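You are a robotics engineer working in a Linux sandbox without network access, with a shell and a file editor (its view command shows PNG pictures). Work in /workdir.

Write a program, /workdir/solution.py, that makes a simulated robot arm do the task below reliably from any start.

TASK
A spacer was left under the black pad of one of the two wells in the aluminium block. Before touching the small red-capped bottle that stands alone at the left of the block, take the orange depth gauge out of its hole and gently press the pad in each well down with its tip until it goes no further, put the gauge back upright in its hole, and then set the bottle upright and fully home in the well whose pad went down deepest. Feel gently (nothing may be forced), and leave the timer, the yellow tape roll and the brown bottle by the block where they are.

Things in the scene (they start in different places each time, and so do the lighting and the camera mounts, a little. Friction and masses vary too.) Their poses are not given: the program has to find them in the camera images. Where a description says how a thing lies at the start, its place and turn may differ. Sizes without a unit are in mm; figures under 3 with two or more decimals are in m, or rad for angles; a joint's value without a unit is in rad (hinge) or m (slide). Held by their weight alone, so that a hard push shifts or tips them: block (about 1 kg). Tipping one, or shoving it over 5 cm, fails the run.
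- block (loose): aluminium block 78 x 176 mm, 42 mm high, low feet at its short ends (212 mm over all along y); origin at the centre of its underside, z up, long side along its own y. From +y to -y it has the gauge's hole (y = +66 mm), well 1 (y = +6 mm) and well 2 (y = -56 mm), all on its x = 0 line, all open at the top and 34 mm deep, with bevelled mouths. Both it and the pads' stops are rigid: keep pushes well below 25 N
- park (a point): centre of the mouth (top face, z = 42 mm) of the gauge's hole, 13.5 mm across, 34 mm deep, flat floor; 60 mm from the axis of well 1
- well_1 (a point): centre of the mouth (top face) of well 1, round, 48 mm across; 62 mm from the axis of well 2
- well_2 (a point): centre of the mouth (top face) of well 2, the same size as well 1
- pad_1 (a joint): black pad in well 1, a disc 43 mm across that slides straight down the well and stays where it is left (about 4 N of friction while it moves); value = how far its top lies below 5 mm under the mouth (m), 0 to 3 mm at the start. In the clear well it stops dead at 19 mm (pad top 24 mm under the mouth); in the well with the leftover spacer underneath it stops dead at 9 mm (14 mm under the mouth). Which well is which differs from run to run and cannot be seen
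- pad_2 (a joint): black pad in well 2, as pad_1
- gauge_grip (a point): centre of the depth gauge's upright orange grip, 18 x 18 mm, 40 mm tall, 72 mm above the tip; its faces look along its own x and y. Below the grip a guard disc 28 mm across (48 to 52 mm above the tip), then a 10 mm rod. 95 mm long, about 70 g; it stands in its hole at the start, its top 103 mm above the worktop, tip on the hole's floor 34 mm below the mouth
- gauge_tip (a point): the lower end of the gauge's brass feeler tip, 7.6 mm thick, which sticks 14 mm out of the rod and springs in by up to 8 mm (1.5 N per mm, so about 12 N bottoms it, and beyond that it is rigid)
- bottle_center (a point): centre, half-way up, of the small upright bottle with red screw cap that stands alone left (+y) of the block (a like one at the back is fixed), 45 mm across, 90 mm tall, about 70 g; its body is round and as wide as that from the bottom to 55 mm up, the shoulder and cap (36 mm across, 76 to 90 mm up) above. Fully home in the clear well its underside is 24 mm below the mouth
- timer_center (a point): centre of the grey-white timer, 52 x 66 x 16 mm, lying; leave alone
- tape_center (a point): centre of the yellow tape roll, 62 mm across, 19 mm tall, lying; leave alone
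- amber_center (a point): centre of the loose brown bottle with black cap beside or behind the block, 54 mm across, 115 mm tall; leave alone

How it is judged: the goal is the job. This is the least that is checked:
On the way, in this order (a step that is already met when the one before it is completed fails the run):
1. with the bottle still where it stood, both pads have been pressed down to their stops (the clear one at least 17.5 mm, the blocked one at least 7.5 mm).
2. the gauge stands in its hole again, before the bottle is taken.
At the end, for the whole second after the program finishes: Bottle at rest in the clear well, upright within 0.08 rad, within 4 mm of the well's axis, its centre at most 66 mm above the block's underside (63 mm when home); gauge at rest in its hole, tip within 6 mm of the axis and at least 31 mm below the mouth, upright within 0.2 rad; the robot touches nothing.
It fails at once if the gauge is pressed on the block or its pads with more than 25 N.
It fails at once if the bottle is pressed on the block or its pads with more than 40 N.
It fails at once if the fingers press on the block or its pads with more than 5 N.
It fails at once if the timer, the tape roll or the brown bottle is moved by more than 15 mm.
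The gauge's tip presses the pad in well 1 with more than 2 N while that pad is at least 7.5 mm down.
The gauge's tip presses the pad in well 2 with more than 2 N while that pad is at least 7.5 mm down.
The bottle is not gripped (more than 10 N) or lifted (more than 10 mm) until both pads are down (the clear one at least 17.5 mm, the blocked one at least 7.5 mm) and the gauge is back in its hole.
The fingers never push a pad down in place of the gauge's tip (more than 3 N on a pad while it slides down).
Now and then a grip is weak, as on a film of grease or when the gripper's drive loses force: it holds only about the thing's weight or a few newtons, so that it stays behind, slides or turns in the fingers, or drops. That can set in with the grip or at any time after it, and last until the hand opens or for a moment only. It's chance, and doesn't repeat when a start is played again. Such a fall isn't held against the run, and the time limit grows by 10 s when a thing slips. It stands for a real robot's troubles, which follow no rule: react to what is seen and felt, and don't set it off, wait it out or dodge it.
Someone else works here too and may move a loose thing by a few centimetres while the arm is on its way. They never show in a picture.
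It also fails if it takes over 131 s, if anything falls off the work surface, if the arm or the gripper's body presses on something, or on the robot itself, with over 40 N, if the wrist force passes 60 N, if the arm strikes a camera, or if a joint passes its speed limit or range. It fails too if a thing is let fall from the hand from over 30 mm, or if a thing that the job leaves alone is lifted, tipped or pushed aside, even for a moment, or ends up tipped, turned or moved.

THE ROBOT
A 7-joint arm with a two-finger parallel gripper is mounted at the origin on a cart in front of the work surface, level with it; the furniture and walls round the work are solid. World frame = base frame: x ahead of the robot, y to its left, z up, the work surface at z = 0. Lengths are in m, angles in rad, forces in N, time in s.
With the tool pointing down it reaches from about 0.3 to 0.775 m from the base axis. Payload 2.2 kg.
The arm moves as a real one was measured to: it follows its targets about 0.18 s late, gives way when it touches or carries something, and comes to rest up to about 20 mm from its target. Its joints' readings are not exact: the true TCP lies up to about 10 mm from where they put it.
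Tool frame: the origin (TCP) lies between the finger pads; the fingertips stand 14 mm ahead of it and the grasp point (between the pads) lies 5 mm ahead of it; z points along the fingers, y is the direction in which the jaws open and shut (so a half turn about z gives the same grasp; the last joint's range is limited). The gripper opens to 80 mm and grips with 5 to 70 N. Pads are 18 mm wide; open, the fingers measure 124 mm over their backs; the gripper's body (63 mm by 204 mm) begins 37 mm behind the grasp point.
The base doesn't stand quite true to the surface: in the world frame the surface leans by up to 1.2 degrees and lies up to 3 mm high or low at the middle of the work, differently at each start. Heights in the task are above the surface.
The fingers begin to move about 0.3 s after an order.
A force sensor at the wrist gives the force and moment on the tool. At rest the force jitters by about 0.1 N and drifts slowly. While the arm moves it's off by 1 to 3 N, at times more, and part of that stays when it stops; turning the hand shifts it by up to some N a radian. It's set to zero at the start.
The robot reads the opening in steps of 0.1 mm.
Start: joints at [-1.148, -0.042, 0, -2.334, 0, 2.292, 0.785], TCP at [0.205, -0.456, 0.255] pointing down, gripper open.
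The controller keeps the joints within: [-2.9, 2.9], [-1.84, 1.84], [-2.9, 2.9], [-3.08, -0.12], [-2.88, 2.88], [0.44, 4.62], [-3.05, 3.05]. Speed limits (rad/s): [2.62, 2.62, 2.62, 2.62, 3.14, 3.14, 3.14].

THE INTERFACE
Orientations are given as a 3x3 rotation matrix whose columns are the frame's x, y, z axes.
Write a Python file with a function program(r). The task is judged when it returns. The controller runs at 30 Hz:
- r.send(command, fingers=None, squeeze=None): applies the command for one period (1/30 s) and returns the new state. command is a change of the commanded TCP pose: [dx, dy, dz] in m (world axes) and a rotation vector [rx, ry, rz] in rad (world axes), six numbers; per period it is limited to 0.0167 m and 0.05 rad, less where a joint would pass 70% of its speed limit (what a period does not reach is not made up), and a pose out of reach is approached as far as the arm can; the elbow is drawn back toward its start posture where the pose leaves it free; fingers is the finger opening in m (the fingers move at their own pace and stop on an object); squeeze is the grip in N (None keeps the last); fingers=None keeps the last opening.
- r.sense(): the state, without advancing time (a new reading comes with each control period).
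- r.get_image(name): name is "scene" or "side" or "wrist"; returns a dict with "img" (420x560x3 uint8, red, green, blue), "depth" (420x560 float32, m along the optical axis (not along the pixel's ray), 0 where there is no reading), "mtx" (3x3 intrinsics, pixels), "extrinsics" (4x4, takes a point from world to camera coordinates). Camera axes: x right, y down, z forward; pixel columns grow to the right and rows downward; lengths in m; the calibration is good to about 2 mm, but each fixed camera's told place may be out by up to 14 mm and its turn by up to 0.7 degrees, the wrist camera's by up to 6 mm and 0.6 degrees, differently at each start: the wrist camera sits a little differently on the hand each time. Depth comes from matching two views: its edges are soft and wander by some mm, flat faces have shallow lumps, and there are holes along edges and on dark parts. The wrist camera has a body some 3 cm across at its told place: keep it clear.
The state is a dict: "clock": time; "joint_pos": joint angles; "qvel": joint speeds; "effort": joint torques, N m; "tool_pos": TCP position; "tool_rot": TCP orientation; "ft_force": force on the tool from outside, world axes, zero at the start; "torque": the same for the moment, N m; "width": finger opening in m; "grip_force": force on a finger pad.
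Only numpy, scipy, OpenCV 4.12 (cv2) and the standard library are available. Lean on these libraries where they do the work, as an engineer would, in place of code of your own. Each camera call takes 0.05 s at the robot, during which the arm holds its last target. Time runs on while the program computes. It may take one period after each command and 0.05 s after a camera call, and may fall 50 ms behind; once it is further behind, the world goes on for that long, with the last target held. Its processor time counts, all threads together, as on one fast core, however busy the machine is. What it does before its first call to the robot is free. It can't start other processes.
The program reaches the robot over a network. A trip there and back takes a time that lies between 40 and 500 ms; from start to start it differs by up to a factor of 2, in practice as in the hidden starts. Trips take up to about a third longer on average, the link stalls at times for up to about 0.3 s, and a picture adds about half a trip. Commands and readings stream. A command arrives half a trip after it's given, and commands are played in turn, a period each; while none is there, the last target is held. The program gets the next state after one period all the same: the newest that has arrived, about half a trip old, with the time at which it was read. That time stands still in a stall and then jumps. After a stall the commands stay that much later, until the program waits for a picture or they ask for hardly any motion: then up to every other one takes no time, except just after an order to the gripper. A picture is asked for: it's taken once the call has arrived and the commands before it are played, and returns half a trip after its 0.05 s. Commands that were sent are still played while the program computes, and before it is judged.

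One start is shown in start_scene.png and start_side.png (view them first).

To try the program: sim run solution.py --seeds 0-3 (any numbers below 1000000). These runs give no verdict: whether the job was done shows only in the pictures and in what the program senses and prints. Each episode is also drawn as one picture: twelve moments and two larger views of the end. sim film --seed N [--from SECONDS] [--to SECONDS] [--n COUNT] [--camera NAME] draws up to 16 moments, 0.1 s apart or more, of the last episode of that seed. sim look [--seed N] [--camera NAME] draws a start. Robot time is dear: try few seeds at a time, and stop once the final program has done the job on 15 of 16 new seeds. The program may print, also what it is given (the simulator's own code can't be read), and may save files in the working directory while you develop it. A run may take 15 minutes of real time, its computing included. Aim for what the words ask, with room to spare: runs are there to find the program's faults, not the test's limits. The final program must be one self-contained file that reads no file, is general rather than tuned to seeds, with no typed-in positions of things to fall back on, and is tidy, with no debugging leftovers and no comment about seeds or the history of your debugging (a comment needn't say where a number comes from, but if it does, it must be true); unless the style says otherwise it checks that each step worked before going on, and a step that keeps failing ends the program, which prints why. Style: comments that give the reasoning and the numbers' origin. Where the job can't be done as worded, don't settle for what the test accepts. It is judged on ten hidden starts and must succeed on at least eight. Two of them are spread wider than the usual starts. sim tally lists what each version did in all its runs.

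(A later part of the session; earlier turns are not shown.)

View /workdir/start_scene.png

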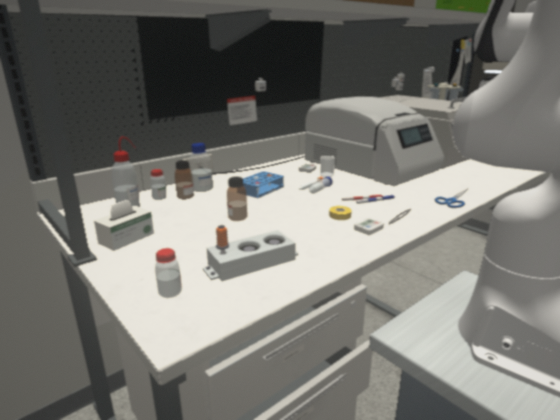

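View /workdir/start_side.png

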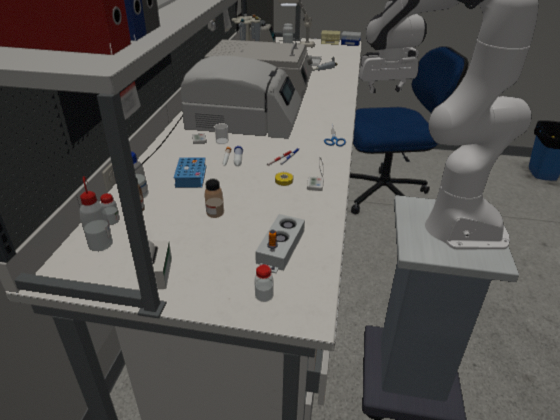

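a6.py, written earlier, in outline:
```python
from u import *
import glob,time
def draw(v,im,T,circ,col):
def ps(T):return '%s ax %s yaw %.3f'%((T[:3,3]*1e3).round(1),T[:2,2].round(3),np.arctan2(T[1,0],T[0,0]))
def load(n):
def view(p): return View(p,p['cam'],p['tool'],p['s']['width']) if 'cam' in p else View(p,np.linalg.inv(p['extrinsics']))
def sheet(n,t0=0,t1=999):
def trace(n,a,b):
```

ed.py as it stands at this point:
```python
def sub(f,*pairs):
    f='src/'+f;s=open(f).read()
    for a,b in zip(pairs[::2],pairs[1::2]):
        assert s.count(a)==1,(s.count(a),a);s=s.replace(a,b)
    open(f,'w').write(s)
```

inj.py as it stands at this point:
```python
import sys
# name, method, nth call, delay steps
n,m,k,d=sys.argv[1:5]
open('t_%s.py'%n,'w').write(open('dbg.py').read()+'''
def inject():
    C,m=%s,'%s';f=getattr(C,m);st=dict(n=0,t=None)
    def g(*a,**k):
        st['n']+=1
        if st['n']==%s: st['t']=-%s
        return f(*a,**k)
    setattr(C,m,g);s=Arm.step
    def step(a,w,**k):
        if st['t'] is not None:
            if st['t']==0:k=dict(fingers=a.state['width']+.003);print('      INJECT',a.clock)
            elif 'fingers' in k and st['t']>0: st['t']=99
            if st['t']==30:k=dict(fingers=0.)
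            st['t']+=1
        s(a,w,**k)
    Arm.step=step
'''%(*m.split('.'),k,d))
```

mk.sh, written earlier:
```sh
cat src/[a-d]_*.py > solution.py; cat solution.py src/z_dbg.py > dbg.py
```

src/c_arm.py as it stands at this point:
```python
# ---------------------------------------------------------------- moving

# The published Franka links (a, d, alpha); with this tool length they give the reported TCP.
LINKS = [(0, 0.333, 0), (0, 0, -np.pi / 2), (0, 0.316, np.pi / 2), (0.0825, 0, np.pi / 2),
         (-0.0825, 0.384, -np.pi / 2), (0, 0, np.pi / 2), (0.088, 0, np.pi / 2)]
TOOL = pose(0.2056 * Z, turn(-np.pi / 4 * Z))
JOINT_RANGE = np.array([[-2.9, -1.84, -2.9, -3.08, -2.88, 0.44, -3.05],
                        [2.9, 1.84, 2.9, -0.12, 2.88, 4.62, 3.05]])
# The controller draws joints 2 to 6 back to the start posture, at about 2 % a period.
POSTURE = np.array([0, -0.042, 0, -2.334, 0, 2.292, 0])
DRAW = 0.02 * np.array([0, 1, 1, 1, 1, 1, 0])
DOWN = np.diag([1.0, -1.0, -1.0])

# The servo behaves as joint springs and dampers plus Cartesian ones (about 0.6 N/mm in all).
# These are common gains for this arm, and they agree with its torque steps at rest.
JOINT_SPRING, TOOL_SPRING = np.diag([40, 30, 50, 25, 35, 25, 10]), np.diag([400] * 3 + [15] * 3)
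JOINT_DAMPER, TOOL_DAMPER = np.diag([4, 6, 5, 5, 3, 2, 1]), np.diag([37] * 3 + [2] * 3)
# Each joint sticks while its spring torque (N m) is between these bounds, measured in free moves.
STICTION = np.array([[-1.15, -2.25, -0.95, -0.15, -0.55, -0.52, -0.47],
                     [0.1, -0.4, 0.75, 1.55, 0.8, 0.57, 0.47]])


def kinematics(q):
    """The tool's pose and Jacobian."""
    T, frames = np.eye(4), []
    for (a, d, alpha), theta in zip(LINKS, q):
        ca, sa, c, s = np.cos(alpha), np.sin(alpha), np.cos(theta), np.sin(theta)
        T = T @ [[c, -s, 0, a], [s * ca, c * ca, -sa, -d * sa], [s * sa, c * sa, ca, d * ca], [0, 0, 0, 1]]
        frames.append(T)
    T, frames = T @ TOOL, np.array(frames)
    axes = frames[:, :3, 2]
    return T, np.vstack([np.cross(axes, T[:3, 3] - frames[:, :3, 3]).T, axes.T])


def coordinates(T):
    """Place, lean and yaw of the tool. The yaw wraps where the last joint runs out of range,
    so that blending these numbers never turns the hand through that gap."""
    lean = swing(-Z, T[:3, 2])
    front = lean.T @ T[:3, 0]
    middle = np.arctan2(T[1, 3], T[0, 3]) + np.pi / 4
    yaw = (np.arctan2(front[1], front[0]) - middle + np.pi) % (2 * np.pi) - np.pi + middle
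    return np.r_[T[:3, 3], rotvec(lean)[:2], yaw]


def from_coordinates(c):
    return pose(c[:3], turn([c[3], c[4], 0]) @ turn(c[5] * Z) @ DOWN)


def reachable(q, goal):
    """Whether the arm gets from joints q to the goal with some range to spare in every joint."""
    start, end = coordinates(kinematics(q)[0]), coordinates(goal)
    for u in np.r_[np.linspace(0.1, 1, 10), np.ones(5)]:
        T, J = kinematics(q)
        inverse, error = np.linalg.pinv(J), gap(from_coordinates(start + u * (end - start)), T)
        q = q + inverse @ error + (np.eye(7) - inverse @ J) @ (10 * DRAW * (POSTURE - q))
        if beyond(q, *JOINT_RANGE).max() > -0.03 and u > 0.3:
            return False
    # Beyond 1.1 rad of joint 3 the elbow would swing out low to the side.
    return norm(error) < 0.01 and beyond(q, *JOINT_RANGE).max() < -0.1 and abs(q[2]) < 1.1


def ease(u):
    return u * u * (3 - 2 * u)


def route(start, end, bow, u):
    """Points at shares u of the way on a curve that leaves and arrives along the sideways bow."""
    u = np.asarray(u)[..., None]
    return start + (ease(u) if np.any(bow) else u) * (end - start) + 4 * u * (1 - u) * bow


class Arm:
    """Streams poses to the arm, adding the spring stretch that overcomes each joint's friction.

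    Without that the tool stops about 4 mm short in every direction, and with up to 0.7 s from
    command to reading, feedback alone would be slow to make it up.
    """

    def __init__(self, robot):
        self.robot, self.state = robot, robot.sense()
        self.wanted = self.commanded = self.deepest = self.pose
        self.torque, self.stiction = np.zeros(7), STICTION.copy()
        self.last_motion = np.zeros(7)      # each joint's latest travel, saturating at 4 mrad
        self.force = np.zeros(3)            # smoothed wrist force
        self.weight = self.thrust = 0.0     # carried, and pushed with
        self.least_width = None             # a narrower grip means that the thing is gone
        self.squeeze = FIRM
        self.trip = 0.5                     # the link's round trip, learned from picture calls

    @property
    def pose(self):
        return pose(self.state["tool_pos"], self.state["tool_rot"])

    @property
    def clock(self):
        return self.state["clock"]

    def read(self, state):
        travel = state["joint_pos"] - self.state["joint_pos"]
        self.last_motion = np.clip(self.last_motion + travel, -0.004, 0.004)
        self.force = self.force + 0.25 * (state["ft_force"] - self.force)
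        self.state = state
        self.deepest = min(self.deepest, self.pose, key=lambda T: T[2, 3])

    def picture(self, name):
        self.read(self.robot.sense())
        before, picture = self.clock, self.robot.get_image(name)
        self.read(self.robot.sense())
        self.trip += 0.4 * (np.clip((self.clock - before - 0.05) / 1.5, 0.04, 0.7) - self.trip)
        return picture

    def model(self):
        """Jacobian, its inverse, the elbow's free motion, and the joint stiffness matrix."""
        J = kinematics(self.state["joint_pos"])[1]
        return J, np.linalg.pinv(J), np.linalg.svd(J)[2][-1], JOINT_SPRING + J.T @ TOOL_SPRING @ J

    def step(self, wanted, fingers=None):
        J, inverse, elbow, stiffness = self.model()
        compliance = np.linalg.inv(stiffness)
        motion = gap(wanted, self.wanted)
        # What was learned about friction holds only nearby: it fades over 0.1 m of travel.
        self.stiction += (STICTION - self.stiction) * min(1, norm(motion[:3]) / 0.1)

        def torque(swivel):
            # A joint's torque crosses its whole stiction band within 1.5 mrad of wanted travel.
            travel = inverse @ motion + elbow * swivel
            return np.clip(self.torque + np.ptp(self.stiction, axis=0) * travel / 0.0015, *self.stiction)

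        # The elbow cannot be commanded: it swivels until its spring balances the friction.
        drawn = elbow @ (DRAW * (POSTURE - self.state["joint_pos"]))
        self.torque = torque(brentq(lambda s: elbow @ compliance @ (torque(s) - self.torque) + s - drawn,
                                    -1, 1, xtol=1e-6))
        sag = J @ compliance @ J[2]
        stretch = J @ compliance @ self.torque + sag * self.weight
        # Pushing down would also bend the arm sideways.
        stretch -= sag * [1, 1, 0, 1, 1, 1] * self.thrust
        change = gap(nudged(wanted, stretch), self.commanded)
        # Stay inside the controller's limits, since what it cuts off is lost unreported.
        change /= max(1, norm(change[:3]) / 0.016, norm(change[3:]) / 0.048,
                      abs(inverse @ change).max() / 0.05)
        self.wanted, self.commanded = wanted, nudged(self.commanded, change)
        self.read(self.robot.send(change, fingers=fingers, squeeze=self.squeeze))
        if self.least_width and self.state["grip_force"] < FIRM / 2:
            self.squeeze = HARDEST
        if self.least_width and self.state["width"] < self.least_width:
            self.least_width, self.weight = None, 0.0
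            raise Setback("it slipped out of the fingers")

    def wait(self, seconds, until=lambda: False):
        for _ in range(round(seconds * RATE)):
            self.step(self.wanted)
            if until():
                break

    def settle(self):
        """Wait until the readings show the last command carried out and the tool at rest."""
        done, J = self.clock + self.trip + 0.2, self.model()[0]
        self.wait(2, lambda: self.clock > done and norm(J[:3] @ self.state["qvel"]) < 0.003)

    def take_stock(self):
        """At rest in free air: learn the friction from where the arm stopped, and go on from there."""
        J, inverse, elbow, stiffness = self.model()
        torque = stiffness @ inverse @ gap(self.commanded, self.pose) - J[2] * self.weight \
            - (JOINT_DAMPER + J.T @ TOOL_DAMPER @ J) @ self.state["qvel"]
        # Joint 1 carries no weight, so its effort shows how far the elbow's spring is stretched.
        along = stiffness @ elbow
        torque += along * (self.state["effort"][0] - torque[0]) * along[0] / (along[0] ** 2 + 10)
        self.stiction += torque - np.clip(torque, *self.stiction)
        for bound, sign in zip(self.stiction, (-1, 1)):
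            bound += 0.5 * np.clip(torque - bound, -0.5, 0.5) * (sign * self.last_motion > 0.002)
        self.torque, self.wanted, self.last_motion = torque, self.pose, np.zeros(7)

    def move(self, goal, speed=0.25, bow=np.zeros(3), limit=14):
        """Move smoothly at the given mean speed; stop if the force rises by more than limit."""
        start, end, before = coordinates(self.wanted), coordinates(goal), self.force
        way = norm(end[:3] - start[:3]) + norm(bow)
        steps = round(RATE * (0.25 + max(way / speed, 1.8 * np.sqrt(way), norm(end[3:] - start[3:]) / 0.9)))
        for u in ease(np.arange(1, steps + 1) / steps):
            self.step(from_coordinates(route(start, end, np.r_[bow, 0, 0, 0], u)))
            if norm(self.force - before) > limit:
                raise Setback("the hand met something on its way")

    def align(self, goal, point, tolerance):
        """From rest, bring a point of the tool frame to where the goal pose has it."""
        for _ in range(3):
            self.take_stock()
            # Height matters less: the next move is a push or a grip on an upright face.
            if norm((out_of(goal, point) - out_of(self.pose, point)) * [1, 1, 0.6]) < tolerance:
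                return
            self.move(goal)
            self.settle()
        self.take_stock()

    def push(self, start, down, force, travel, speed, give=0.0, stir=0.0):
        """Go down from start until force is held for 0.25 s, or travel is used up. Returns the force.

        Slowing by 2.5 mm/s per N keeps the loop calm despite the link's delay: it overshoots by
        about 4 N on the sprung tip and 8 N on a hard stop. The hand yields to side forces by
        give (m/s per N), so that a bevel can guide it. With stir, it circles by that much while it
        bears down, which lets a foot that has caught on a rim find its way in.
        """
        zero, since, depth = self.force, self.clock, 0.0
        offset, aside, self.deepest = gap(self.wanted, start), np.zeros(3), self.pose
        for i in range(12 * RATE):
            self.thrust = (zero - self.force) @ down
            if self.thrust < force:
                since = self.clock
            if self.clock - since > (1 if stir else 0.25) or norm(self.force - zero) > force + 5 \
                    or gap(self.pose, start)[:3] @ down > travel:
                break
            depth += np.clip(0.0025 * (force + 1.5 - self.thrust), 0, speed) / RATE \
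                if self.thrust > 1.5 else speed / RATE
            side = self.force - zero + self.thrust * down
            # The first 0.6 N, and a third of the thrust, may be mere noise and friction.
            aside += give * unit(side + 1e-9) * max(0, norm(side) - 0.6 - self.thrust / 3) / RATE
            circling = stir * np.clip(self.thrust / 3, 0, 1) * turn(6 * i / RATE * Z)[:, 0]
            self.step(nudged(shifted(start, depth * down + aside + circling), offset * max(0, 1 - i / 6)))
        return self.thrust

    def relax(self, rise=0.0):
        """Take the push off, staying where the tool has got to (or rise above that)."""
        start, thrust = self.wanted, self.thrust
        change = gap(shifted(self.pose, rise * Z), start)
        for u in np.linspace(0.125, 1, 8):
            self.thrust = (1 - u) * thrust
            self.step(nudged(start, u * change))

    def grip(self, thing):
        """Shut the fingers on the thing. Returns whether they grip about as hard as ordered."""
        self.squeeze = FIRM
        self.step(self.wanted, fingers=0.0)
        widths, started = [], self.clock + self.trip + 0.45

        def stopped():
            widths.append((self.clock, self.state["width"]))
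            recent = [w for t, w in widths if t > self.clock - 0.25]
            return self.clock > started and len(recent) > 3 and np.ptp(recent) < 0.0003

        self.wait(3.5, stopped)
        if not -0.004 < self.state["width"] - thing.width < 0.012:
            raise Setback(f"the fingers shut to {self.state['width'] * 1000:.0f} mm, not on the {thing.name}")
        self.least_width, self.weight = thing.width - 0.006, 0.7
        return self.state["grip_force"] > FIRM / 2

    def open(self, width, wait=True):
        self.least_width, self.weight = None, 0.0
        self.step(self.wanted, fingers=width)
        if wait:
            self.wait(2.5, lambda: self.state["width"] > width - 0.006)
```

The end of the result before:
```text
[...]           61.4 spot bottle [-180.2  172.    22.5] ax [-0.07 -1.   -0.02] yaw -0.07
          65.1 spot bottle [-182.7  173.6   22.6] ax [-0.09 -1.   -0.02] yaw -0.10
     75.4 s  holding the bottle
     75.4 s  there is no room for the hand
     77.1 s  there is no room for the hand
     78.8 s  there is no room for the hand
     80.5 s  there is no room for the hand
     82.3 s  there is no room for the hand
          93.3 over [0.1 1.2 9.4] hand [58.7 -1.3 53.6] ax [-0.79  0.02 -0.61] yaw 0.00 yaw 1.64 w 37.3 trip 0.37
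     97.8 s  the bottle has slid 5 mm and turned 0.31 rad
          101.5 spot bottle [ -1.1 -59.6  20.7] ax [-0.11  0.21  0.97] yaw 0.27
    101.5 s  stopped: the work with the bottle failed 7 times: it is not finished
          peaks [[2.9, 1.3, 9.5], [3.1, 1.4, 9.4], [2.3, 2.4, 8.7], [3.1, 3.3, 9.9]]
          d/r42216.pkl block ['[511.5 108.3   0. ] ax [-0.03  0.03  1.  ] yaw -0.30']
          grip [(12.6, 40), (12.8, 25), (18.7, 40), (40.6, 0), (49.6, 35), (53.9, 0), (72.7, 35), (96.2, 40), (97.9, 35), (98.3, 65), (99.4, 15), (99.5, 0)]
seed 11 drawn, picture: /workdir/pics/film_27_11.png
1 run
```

```bash
cd /workdir; python3 - <<'E'
from a6 import *
S=[]
for n in (67704,79917,42216):
    L,I=load(n);t=np.array([l[2]['clock'] for l in L]);print(n,'eff0',I[0]['s']['effort'])
    S.append(('qv',t,[abs(l[2]['qvel']/[2.62,2.62,2.62,2.62,3.14,3.14,3.14]).max() for l in L]))
    for p in I:
        c=p['s']['clock']
        if 'tool' in p and 30<c<105:
            l=L[np.searchsorted(t,c-.2)-1];print(round(c,1),(gap(p['tool'],pose(l[0],l[1]))*1e3).round(0),p['s']['joint_pos'].round(1))
plot(S)
E
```

View /workdir/t.png

```text
67704 eff0 [ -0.1886 -27.3808  -0.2387  20.8109   0.4618   2.3176   0.0198]
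30.5 [-1.  3.  2.  4.  2.  2.] [ 0.   0.1  0.1 -2.5 -0.1  2.7  1.2]
34.1 [-2. -2.  2. -6. -6. -3.] [ 0.1 -0.   0.  -2.5 -0.   2.5  1.2]
36.3 [-1. -1.  3.  8. -3. -2.] [ 0.1 -0.4 -0.1 -2.6 -0.   2.6  0.8]
40.9 [-0. -2. -2. 11. -2. -3.] [ 0.5  0.6 -0.  -2.  -0.8  1.8  0.4]
43.9 [ 2.  0.  1.  6. -3. -3.] [ 0.6  0.6 -0.2 -2.  -0.7  1.9  0.3]
48.0 [ 3.  1. -2.  7. -5.  3.] [ 0.7  0.6 -0.3 -2.  -0.7  2.   0.3]
53.0 [-8.  2. -3.  3.  5. -1.] [ 0.   0.2 -0.3 -2.4  1.1  2.2 -1.7]
54.8 [ 1.  1.  0. -3.  2.  5.] [-0.   0.2 -0.1 -2.4  1.2  2.4 -1.7]
63.3 [-0.  0.  2. 10. -0.  2.] [-0.3  0.3  0.2 -2.4  1.2  2.4 -1.8]
66.2 [ 2. -2.  2.  5. -6. -4.] [-0.3  0.2  0.2 -2.4  1.1  2.4 -1.7]
70.6 [-11. -42. -20.  26. -22. 169.] [ 0.3  0.2  0.3 -2.  -0.4  2.6  1.5]
72.7 [ -9. -46. -24.  76. -29. 141.] [ 0.3  0.6  0.2 -1.8 -0.1  2.5  1.2]
75.6 [ -4. -23. -12.  34. -17.  65.] [ 0.5  0.7  0.1 -1.7 -0.1  2.5  1.3]
83.6 [  0. -17.  -9.  16. -19.  28.] [ 0.5  0.6  0.  -1.8 -0.   2.4  1.3]
89.0 [ -4. -44. -18.  69.   9. 140.] [-0.2  0.2  0.1 -2.5  0.2  2.7 -0.2]
91.6 [ -5. -23.  -7.  46.   6.  91.] [-0.2  0.   0.1 -2.7  0.   2.7  0.1]
93.5 [ -9. -12.  -8.  17.   6.  44.] [-0.1  0.   0.1 -2.7  0.   2.7  0.1]
95.5 [ -4. -11.  -9.  13.   8.  37.] [-0.1  0.   0.1 -2.7  0.   2.7  0.1]
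97.2 [ -3. -15. -10.  38.   4.  39.] [-0.1  0.   0.  -2.7  0.1  2.7 -0. ]
99.4 [ -7. -15.  -6.  18.  19.  49.] [-0.1  0.   0.  -2.7  0.   2.7  0.1]
101.4 [ -4. -10.  -9.  14.   5.  33.] [-0.1  0.   0.  -2.7  0.   2.7  0.1]
103.2 [ -1. -10.  -7.  12.  10.  30.] [-0.1  0.   0.  -2.7  0.   2.7  0.1]
79917 eff0 [  0.1971 -27.0376   0.1653  20.9872   0.4694   2.3473   0.0194]
33.0 [-0.  2.  1.  2. -1. -2.] [ 0.1 -0.3 -0.  -2.5 -0.1  2.6  1. ]
36.4 [-7. -1. -3.  1.  2. -4.] [ 0.1  0.4  0.1 -2.3  0.3  3.  -0.1]
40.4 [-5.  1. -6. 23.  7. -9.] [ 0.3  0.7 -0.1 -1.8 -0.1  2.2  0.4]
43.6 [ 1.  1. -1.  7. -1. -7.] [ 0.3  0.7 -0.1 -1.8 -0.1  2.2  0.4]
48.9 [ 3.  1.  0.  5. -9. -4.] [ 0.3  0.6 -0.1 -1.8 -0.1  2.2  0.4]
54.1 [ 15.   7.  -0. -94. 138.  11.] [ 0.   0.1 -0.2 -2.8  2.2  2.1 -2.2]
56.2 [ 10.   4.   2. -45.  45.  10.] [ 0.   0.1 -0.  -2.7  2.4  2.2 -2.2]
67.2 [ 11.   5.   4. -74.  92.   5.] [-0.1  0.3  0.2 -2.6  2.4  2.3 -2.2]
70.7 [ 16.   2.   0. -85. 108.   0.] [-0.1  0.1  0.1 -2.7  2.3  2.3 -2.1]
74.7 [  -2.   -5.    9.  126. -100.    2.] [ 0.1  0.1  0.1 -2.5 -0.   2.6  0.3]
78.0 [  4.  -4.   4.  32. -55.  -4.] [ 0.2  0.3  0.  -2.4 -0.1  2.6  0.4]
85.2 [  6.  -3.   4.  47. -31.   2.] [ 0.2  0.2 -0.  -2.4 -0.1  2.5  0.4]
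87.9 [ -0.  -7.  13.  99. -66.   3.] [-0.   0.2 -0.  -2.5  0.2  2.7 -0.2]
89.7 [ -1.   1.   2.  37. -24.  24.] [-0.   0.2 -0.1 -2.4  0.1  2.7 -0. ]
96.4 [  5.  -4.   7.  94. -76.   4.] [-0.2  0.2  0.1 -2.5  0.2  2.7 -0.1]
99.2 [  3.  -1.   8.  73. -74.   5.] [ 0.   0.1  0.1 -2.6  0.1  2.8  0.2]
42216 eff0 [ -0.1015 -27.2702  -0.1407  20.8621   0.47     2.3346   0.0132]
32.4 [-2.  2. -0.  4.  5.  2.] [ 0.3  0.3  0.  -2.3 -0.1  2.6  1.4]
39.7 [ 0.  1.  1. -2.  0.  1.] [ 0.3  0.4 -0.  -2.2 -0.1  2.7  1.4]
42.6 [ 3. -1.  1. -5. -5. -2.] [ 0.3  0.3 -0.  -2.2 -0.1  2.6  1.4]
44.7 [-2.  3. -1. -8. -0. 10.] [ 0.5  0.4  0.  -2.  -0.1  2.5  1.6]
47.5 [-1. -2. -1. -8.  3.  4.] [ 0.5  0.6  0.  -2.  -0.1  2.6  1.6]
52.2 [ 4.  0. -0. -1. -7. -3.] [ 0.5  0.5  0.  -2.  -0.1  2.5  1.6]
58.8 [-1.  2.  2.  7. -3.  1.] [ 0.2  0.  -0.1 -2.5 -0.   2.5  1.2]
61.3 [-5. -1.  5. -5. -4.  2.] [ 0.4 -0.3  0.3 -2.4 -0.3  2.4  1.8]
65.1 [  0.   8.  27.  10.  50. -95.] [ 2.4 -0.7 -2.  -2.9  0.2  3.7 -0.4]
67.9 [  3.   8.   7.  -6.  19. -67.] [ 2.6 -1.  -2.2 -2.7  0.3  3.9 -0.6]
75.2 [  3.   8.   9.  12.  20. -46.] [ 2.5 -0.9 -2.  -2.8  0.4  3.8 -0.6]
77.0 [  5.   9.  11.   8.  30. -56.] [ 2.6 -0.8 -2.  -2.8  0.4  3.8 -0.5]
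78.7 [  5.   9.  13.   5.  39. -64.] [ 2.6 -0.7 -1.9 -2.7  0.5  3.7 -0.4]
80.4 [  5.  10.  15.   3.  46. -70.] [ 2.5 -0.6 -1.8 -2.7  0.5  3.6 -0.2]
82.2 [  5.   9.  17.   3.  53. -76.] [ 2.5 -0.4 -1.8 -2.7  0.6  3.4 -0. ]
83.9 [  4.   9.  19.  -0.  56. -78.] [ 2.3 -0.2 -1.6 -2.7  0.5  3.3  0.2]
87.8 [ -13.   22.   14.   61. -108.  -99.] [ 0.8  0.3 -0.4 -2.3 -0.8  2.1  0.3]
89.5 [ -2.   9.   8.  25. -59. -49.] [ 0.8  0.4 -0.4 -2.2 -0.8  2.1  0.3]
91.0 [ -1.   2.   4.   9. -13. -22.] [ 0.7  0.4 -0.4 -2.2 -0.8  2.1  0.2]
97.8 [ -2.  11.   9.  28. -53. -50.] [ 0.7  0.4 -0.3 -2.2 -0.8  2.1  0.3]
101.3 [ -2.  21.  13.  50. -92. -76.] [ 0.8  0.4 -0.3 -2.2 -0.7  2.   0.4]
```

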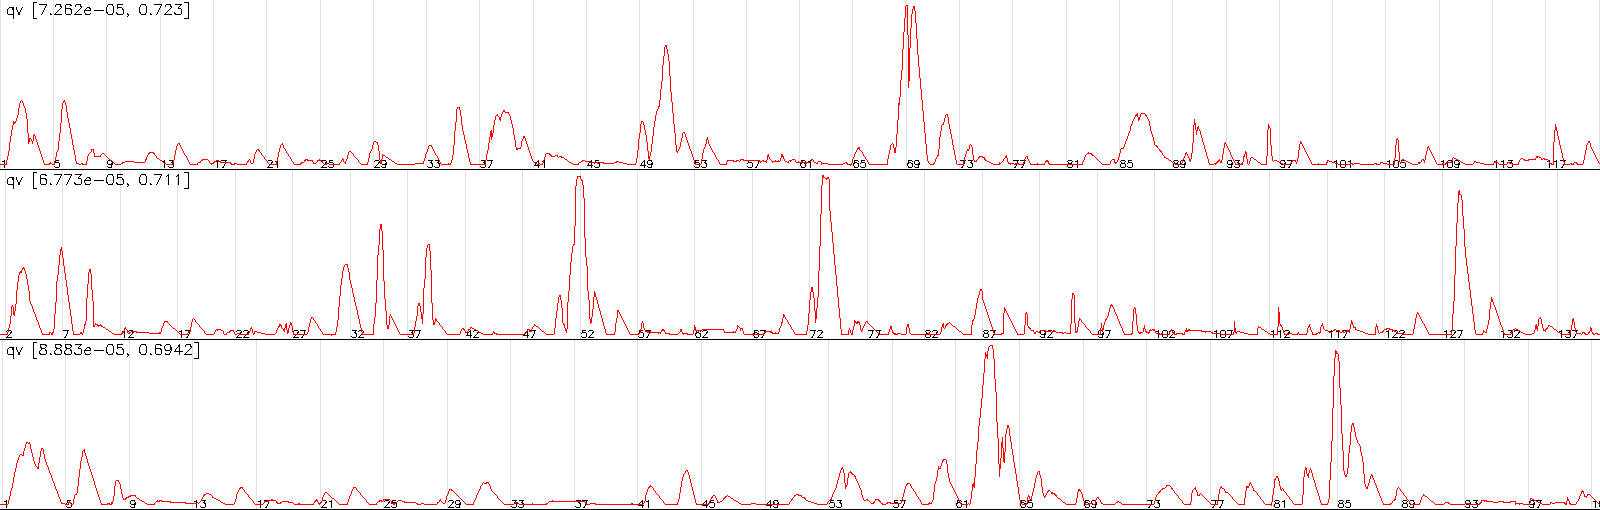

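```bash
cd /workdir; python3 - <<'E'
from ed import sub
s=open('src/c_arm.py').read();a=s.index("def reachable");b=s.index("def ease")
open('src/c_arm.py','w').write(s[:a]+'''def follow(q, goal, periods=1):
    """The controller's joint targets, from q, once it has had some periods to go to a nearby goal."""
    T, J = kinematics(q)
    inverse = np.linalg.pinv(J)
    return q + inverse @ gap(goal, T) + (np.eye(7) - inverse @ J) @ (periods * DRAW * (POSTURE - q))


def reachable(q, goal):
    """Whether the arm gets from joints q to the goal, on an arch, and can stay there for 8 s."""
    start, end = coordinates(kinematics(q)[0]), coordinates(goal)
    arch = min(0.08, norm(end - start) / 4) * np.eye(6)[2]
    for u in np.r_[np.linspace(0.05, 1, 20), np.ones(8)]:
        q = follow(q, from_coordinates(route(start, end, arch, u)), 5 if u < 1 else 30)
        # Beyond 1.1 rad of joint 3 the elbow would swing out low to the side.
        if beyond(q, *JOINT_RANGE).max() > -0.1 * u or (u > 0.5 and abs(q[2]) > 1.1):
            return False
    return norm(gap(goal, kinematics(q)[0])) < 0.01


'''+s[b:])
sub('c_arm.py',"        self.torque, self.stiction =","        self.joints = self.state[\"joint_pos\"]       # as commanded; the readings lag far behind\n        self.torque, self.stiction =",
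"        self.trip += 0.4","        self.joints = self.state[\"joint_pos\"]\n        self.trip += 0.4",
'J = kinematics(self.state["joint_pos"])[1]','J = kinematics(self.joints)[1]','(POSTURE - self.state["joint_pos"])','(POSTURE - self.joints)',
"        self.read(self.robot.send(","        self.joints = follow(self.joints, self.commanded)\n        self.read(self.robot.send(",
'''        self.stiction += torque - np.clip(torque, *self.stiction)
''','''        lost = J @ np.linalg.solve(stiffness, torque - np.clip(self.torque, *STICTION))
        if norm(lost[:3]) > 0.012 or norm(lost[3:]) > 0.045:
            # Far more than friction explains: the controller must have cut some commands short.
            self.commanded, torque = nudged(self.commanded, -lost), np.clip(self.torque, *STICTION)
        self.stiction += torque - np.clip(torque, *self.stiction)
''','''        for u in ease(np.arange(1, steps + 1) / steps):
            self.step(from_coordinates(route(start, end, np.r_[bow, 0, 0, 0], u)))
''','''
        def at(step):
            return from_coordinates(route(start, end, np.r_[bow, 0, 0, 0], ease(min(step / steps, 1))))

        done = 0
        while done < steps:
            # Slow down where a joint would turn by over 0.04 rad a period, 46 % of its limit.
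            joint_travel = np.linalg.pinv(kinematics(self.joints)[1]) @ gap(at(done + 1), self.wanted)
            done += 1 / max(1, abs(joint_travel).max() / 0.04)
            self.step(at(done))
''')
s=open('src/c_arm.py').read().replace("done += 1 / max(1, abs(joint_travel).max() / 0.04)","done += 1 / np.clip(abs(joint_travel).max() / 0.04, 1, 5)");open('src/c_arm.py','w').write(s)
E
sh mk.sh; python3 inj.py c Job.carry 4 25;python3 inj.py b Job.carry 3 8; sim run t_b.py --seeds 12; sim run t_c.py --seeds 11;  sim run dbg.py --seeds 13-18 | grep -v -E ' spot | over '
```

```text
seed 12: ran (93.58 s, 4.77 s of it while the program computed)
  peaks (forces smoothed over 0.04 s; joint_speed as a share of its limit): {'wrist_N': 9.44, 'joint_speed': 0.49}
  printed:
          4.3 spot gauge [ 0.1 68.2  7.5] ax [-0.01 -0.05  1.  ] yaw 0.02
          4.3 spot bottle False
          6.7 spot gauge [ 0.3 65.4  7.4] ax [0.   0.01 1.  ] yaw -0.05
     14.5 s  holding the gauge
          16.3 over [ 1.2 -2.7  7.9] hand [-0.9 -0.4 82.9] ax [ 0.  0. -1.] yaw -0.00 yaw -0.23 w 17.8 trip 0.35
     22.2 s  well 1: 8.1 N, pad felt 24.6 mm and seen 23.7 mm down
          24.0 over [ 1.9 -2.1  7.9] hand [-0.9 -0.2 83. ] ax [ 0.  0. -1.] yaw -0.00 yaw -0.23 w 17.8 trip 0.33
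     28.9 s  well 2: 8.3 N, pad felt 14.8 mm and seen 13.6 mm down
          INJECT 29.0833
     31.2 s  the gauge does not show between the fingers
     31.6 s  it slipped out of the fingers
          35.0 spot gauge [-9.   3.6 20. ] ax [0.64 0.38 0.66] yaw 1.93
          37.3 spot gauge [-10.2   4.8  20.1] ax [0.65 0.37 0.66] yaw 0.23
          40.4 spot gauge [-8.8  3.7 20.7] ax [0.64 0.39 0.66] yaw 0.22
     47.3 s  holding the gauge
          54.8 over [1.  0.3 9. ] hand [-34.    0.6  75.1] ax [ 0.43  0.   -0.9 ] yaw 0.00 yaw 0.06 w 18.2 trip 0.40
          63.9 spot gauge [ 2.  65.6  7.5] ax [-0.    0.01  1.  ] yaw 0.20
     63.9 s  the gauge is back in its hole
          68.5 spot bottle [ 45.7 396.7  -0.6] ax [-0.02  0.01  1.  ] yaw 0.19
          70.6 spot bottle [ 40.6 395.7  -0.6] ax [0.   0.02 1.  ] yaw 0.20
     78.4 s  holding the bottle
          85.0 over [0.2 1.4 7.7] hand [ 0.5  0.4 85.1] ax [ 0.   -0.01 -1.  ] yaw 0.00 yaw 0.53 w 35.0 trip 0.39
          92.0 spot bottle [-0.8  6.7 17.4] ax [0.   0.02 1.  ] yaw 0.21
     92.0 s  done: the bottle is home in well 1
          peaks [[2.7, 1.0, 9.3], [2.9, 2.1, 9.0], [3.1, 2.1, 9.1], [2.9, 1.0, 10.0]]
          d/r67704.pkl block ['[475.3 -19.9   3.9] ax [-0.03  0.02  1.  ] yaw -0.19']
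          grip [(11.9, 40), (30.1, 0), (44.8, 40), (61.8, 0), (75.6, 35), (90.0, 0)]
seed 12 drawn, picture: /workdir/pics/film_28_12.png
1 run
seed 11: ran (67.48 s, 3.23 s of it while the program computed)
  peaks (forces smoothed over 0.04 s; joint_speed as a share of its limit): {'wrist_N': 8.88, 'joint_speed': 0.36}
  printed:
          4.7 spot gauge [-2.3 65.6  7.4] ax [ 0.01 -0.01  1.  ] yaw 0.33
          4.7 spot bottle [-39.7 189.6  -0.7] ax [-0.02 -0.02  1.  ] yaw 0.31
          7.3 spot gauge [-0.4 65.5  7.5] ax [0. 0. 1.] yaw 0.12
     15.1 s  holding the gauge
          16.9 over [ 2.8 -2.5  8.4] hand [-0.8  0.8 84.4] ax [ 0.03 -0.   -1.  ] yaw 0.00 yaw -0.18 w 17.6 trip 0.34
     21.9 s  well 1: 8.0 N, pad felt 14.9 mm and seen 13.7 mm down
          23.9 over [ 3.6 -2.5  8.4] hand [-0.9  0.8 84.4] ax [ 0.03 -0.   -1.  ] yaw 0.00 yaw -0.18 w 17.6 trip 0.34
     29.9 s  well 2: 8.1 N, pad felt 25.0 mm and seen 23.7 mm down
          34.2 over [-0.4 -0.6  7.7] hand [-0.7  0.9 84.4] ax [ 0.03 -0.   -1.  ] yaw 0.00 yaw -0.18 w 17.6 trip 0.35
          42.3 spot gauge [ 1.3 65.6  7.5] ax [-0. -0.  1.] yaw 0.11
     42.3 s  the gauge is back in its hole
          44.4 spot bottle [-35.9 193.6  -0.6] ax [ 0.   -0.02  1.  ] yaw 0.30
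     52.0 s  holding the bottle
          INJECT 52.8
     54.8 s  it slipped out of the fingers
          58.4 spot bottle False
          60.4 spot bottle False
          63.6 spot bottle False
          65.8 spot bottle False
     65.8 s  stopped: the bottle is nowhere to be seen
          peaks [[3.0, 1.0, 9.6], [2.8, 1.5, 9.2], [2.1, 2.2, 8.4]]
          d/r42216.pkl block ['[511.8 108.7   0. ] ax [-0.03  0.03  1.  ] yaw -0.31']
          grip [(12.6, 40), (13.9, 15), (14.0, 40), (14.3, 70), (40.2, 0), (49.4, 35), (53.5, 20), (53.6, 0)]
seed 11 drawn, picture: /workdir/pics/film_29_11.png
1 run
seed 13: ran (70.49 s, 3.06 s of it while the program computed)
  printed:
     16.2 s  holding the gauge
     24.8 s  well 1: 8.1 N, pad felt 26.1 mm and seen 23.8 mm down
     32.0 s  well 2: 8.2 N, pad felt 14.8 mm and seen 13.7 mm down
     44.1 s  the gauge is back in its hole
     56.6 s  holding the bottle
     68.8 s  done: the bottle is home in well 1
          peaks [[2.3, 1.5, 9.9], [3.1, 1.3, 9.7], [1.8, 1.5, 7.7], [2.6, 0.8, 10.7]]
          d/r66220.pkl block ['[613.3  38.5   4.3] ax [-0.02  0.01  1.  ] yaw -0.14']
          grip [(13.3, 40), (13.5, 30), (13.8, 25), (20.0, 40), (41.9, 0), (53.6, 35), (53.8, 40), (66.5, 0)]
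seed 14: ran (73.84 s, 2.94 s of it while the program computed)
  printed:
     14.0 s  holding the gauge
     21.2 s  well 1: 8.4 N, pad felt 15.2 mm and seen 13.7 mm down
     29.4 s  well 2: 8.0 N, pad felt 24.9 mm and seen 23.7 mm down
     41.2 s  the gauge is back in its hole
     55.0 s  holding the bottle
     72.1 s  done: the bottle is home in well 2
          peaks [[3.3, 1.1, 9.8], [2.2, 1.7, 9.2], [2.5, 2.5, 7.7], [1.2, 0.8, 8.9]]
          d/r54157.pkl block ['[625.2 -74.3   7.2] ax [-0.03  0.02  1.  ] yaw 0.28']
          grip [(11.4, 40), (39.0, 5), (39.1, 0), (52.3, 35), (70.1, 0)]
seed 15: ran (66.0 s, 3.04 s of it while the program computed)
  printed:
     15.4 s  holding the gauge
     22.1 s  well 1: 7.9 N, pad felt 14.5 mm and seen 13.7 mm down
     30.3 s  well 2: 8.0 N, pad felt 24.3 mm and seen 23.7 mm down
     41.9 s  the gauge is back in its hole
     50.7 s  holding the bottle
     64.4 s  done: the bottle is home in well 2
          peaks [[2.4, 2.0, 8.9], [3.0, 1.1, 9.1], [1.8, 2.0, 8.6], [2.1, 0.8, 9.5]]
          d/r84642.pkl block ['[548.   27.3   0.6] ax [-0.02 -0.    1.  ] yaw -0.29']
          grip [(12.8, 40), (39.7, 0), (48.1, 35), (62.4, 0)]
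seed 16: ran (71.23 s, 3.06 s of it while the program computed)
  printed:
     15.2 s  holding the gauge
     23.1 s  well 1: 7.9 N, pad felt 25.0 mm and seen 23.8 mm down
     30.0 s  well 2: 7.8 N, pad felt 14.8 mm and seen 13.7 mm down
     42.7 s  the gauge is back in its hole
     56.2 s  holding the bottle
     69.5 s  done: the bottle is home in well 1
          peaks [[2.7, 0.8, 9.2], [2.6, 1.8, 8.9], [2.1, 3.2, 8.0], [1.9, 1.2, 9.3]]
          d/r63033.pkl block ['[574.3 -25.9   7.7] ax [-0.02  0.03  1.  ] yaw -0.09']
          grip [(12.5, 40), (40.6, 0), (53.6, 35), (65.1, 40), (66.7, 35), (67.5, 5), (67.6, 0)]
seed 17: ran (70.85 s, 3.12 s of it while the program computed)
  printed:
     16.1 s  holding the gauge
     23.4 s  well 1: 8.2 N, pad felt 14.6 mm and seen 13.7 mm down
     32.0 s  well 2: 7.9 N, pad felt 24.7 mm and seen 23.7 mm down
     44.5 s  the gauge is back in its hole
     55.0 s  holding the bottle
     69.1 s  done: the bottle is home in well 2
          peaks [[2.8, 1.5, 9.7], [2.7, 2.0, 9.7], [1.4, 1.7, 8.3], [2.3, 0.7, 10.8]]
          d/r58119.pkl block ['[607.5 -11.1   5.5] ax [-0.03  0.01  1.  ] yaw -0.07']
          grip [(13.5, 40), (42.2, 0), (52.1, 35), (66.8, 10), (66.9, 0)]
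seed 18: ran (68.8 s, 2.98 s of it while the program computed)
  printed:
     14.8 s  holding the gauge
     21.8 s  well 1: 8.0 N, pad felt 14.8 mm and seen 13.7 mm down
     29.9 s  well 2: 7.9 N, pad felt 24.8 mm and seen 23.7 mm down
     41.4 s  the gauge is back in its hole
     52.3 s  holding the bottle
     67.2 s  done: the bottle is home in well 2
          peaks [[2.6, 1.7, 9.0], [2.9, 1.4, 8.8], [2.2, 2.0, 7.4], [1.7, 1.4, 9.7]]
          d/r78054.pkl block ['[648.8 -30.9   9.8] ax [-0.04  0.01  1.  ] yaw -0.27']
          grip [(12.3, 40), (39.2, 0), (49.6, 35), (65.0, 0)]
seed 13 drawn, picture: /workdir/pics/film_35_13.png
seed 14 drawn, picture: /workdir/pics/film_35_14.png
seed 15 drawn, picture: /workdir/pics/film_35_15.png
seed 16 drawn, picture: /workdir/pics/film_35_16.png
seed 17 drawn, picture: /workdir/pics/film_35_17.png
seed 18 drawn, picture: /workdir/pics/film_35_18.png
6 run
```

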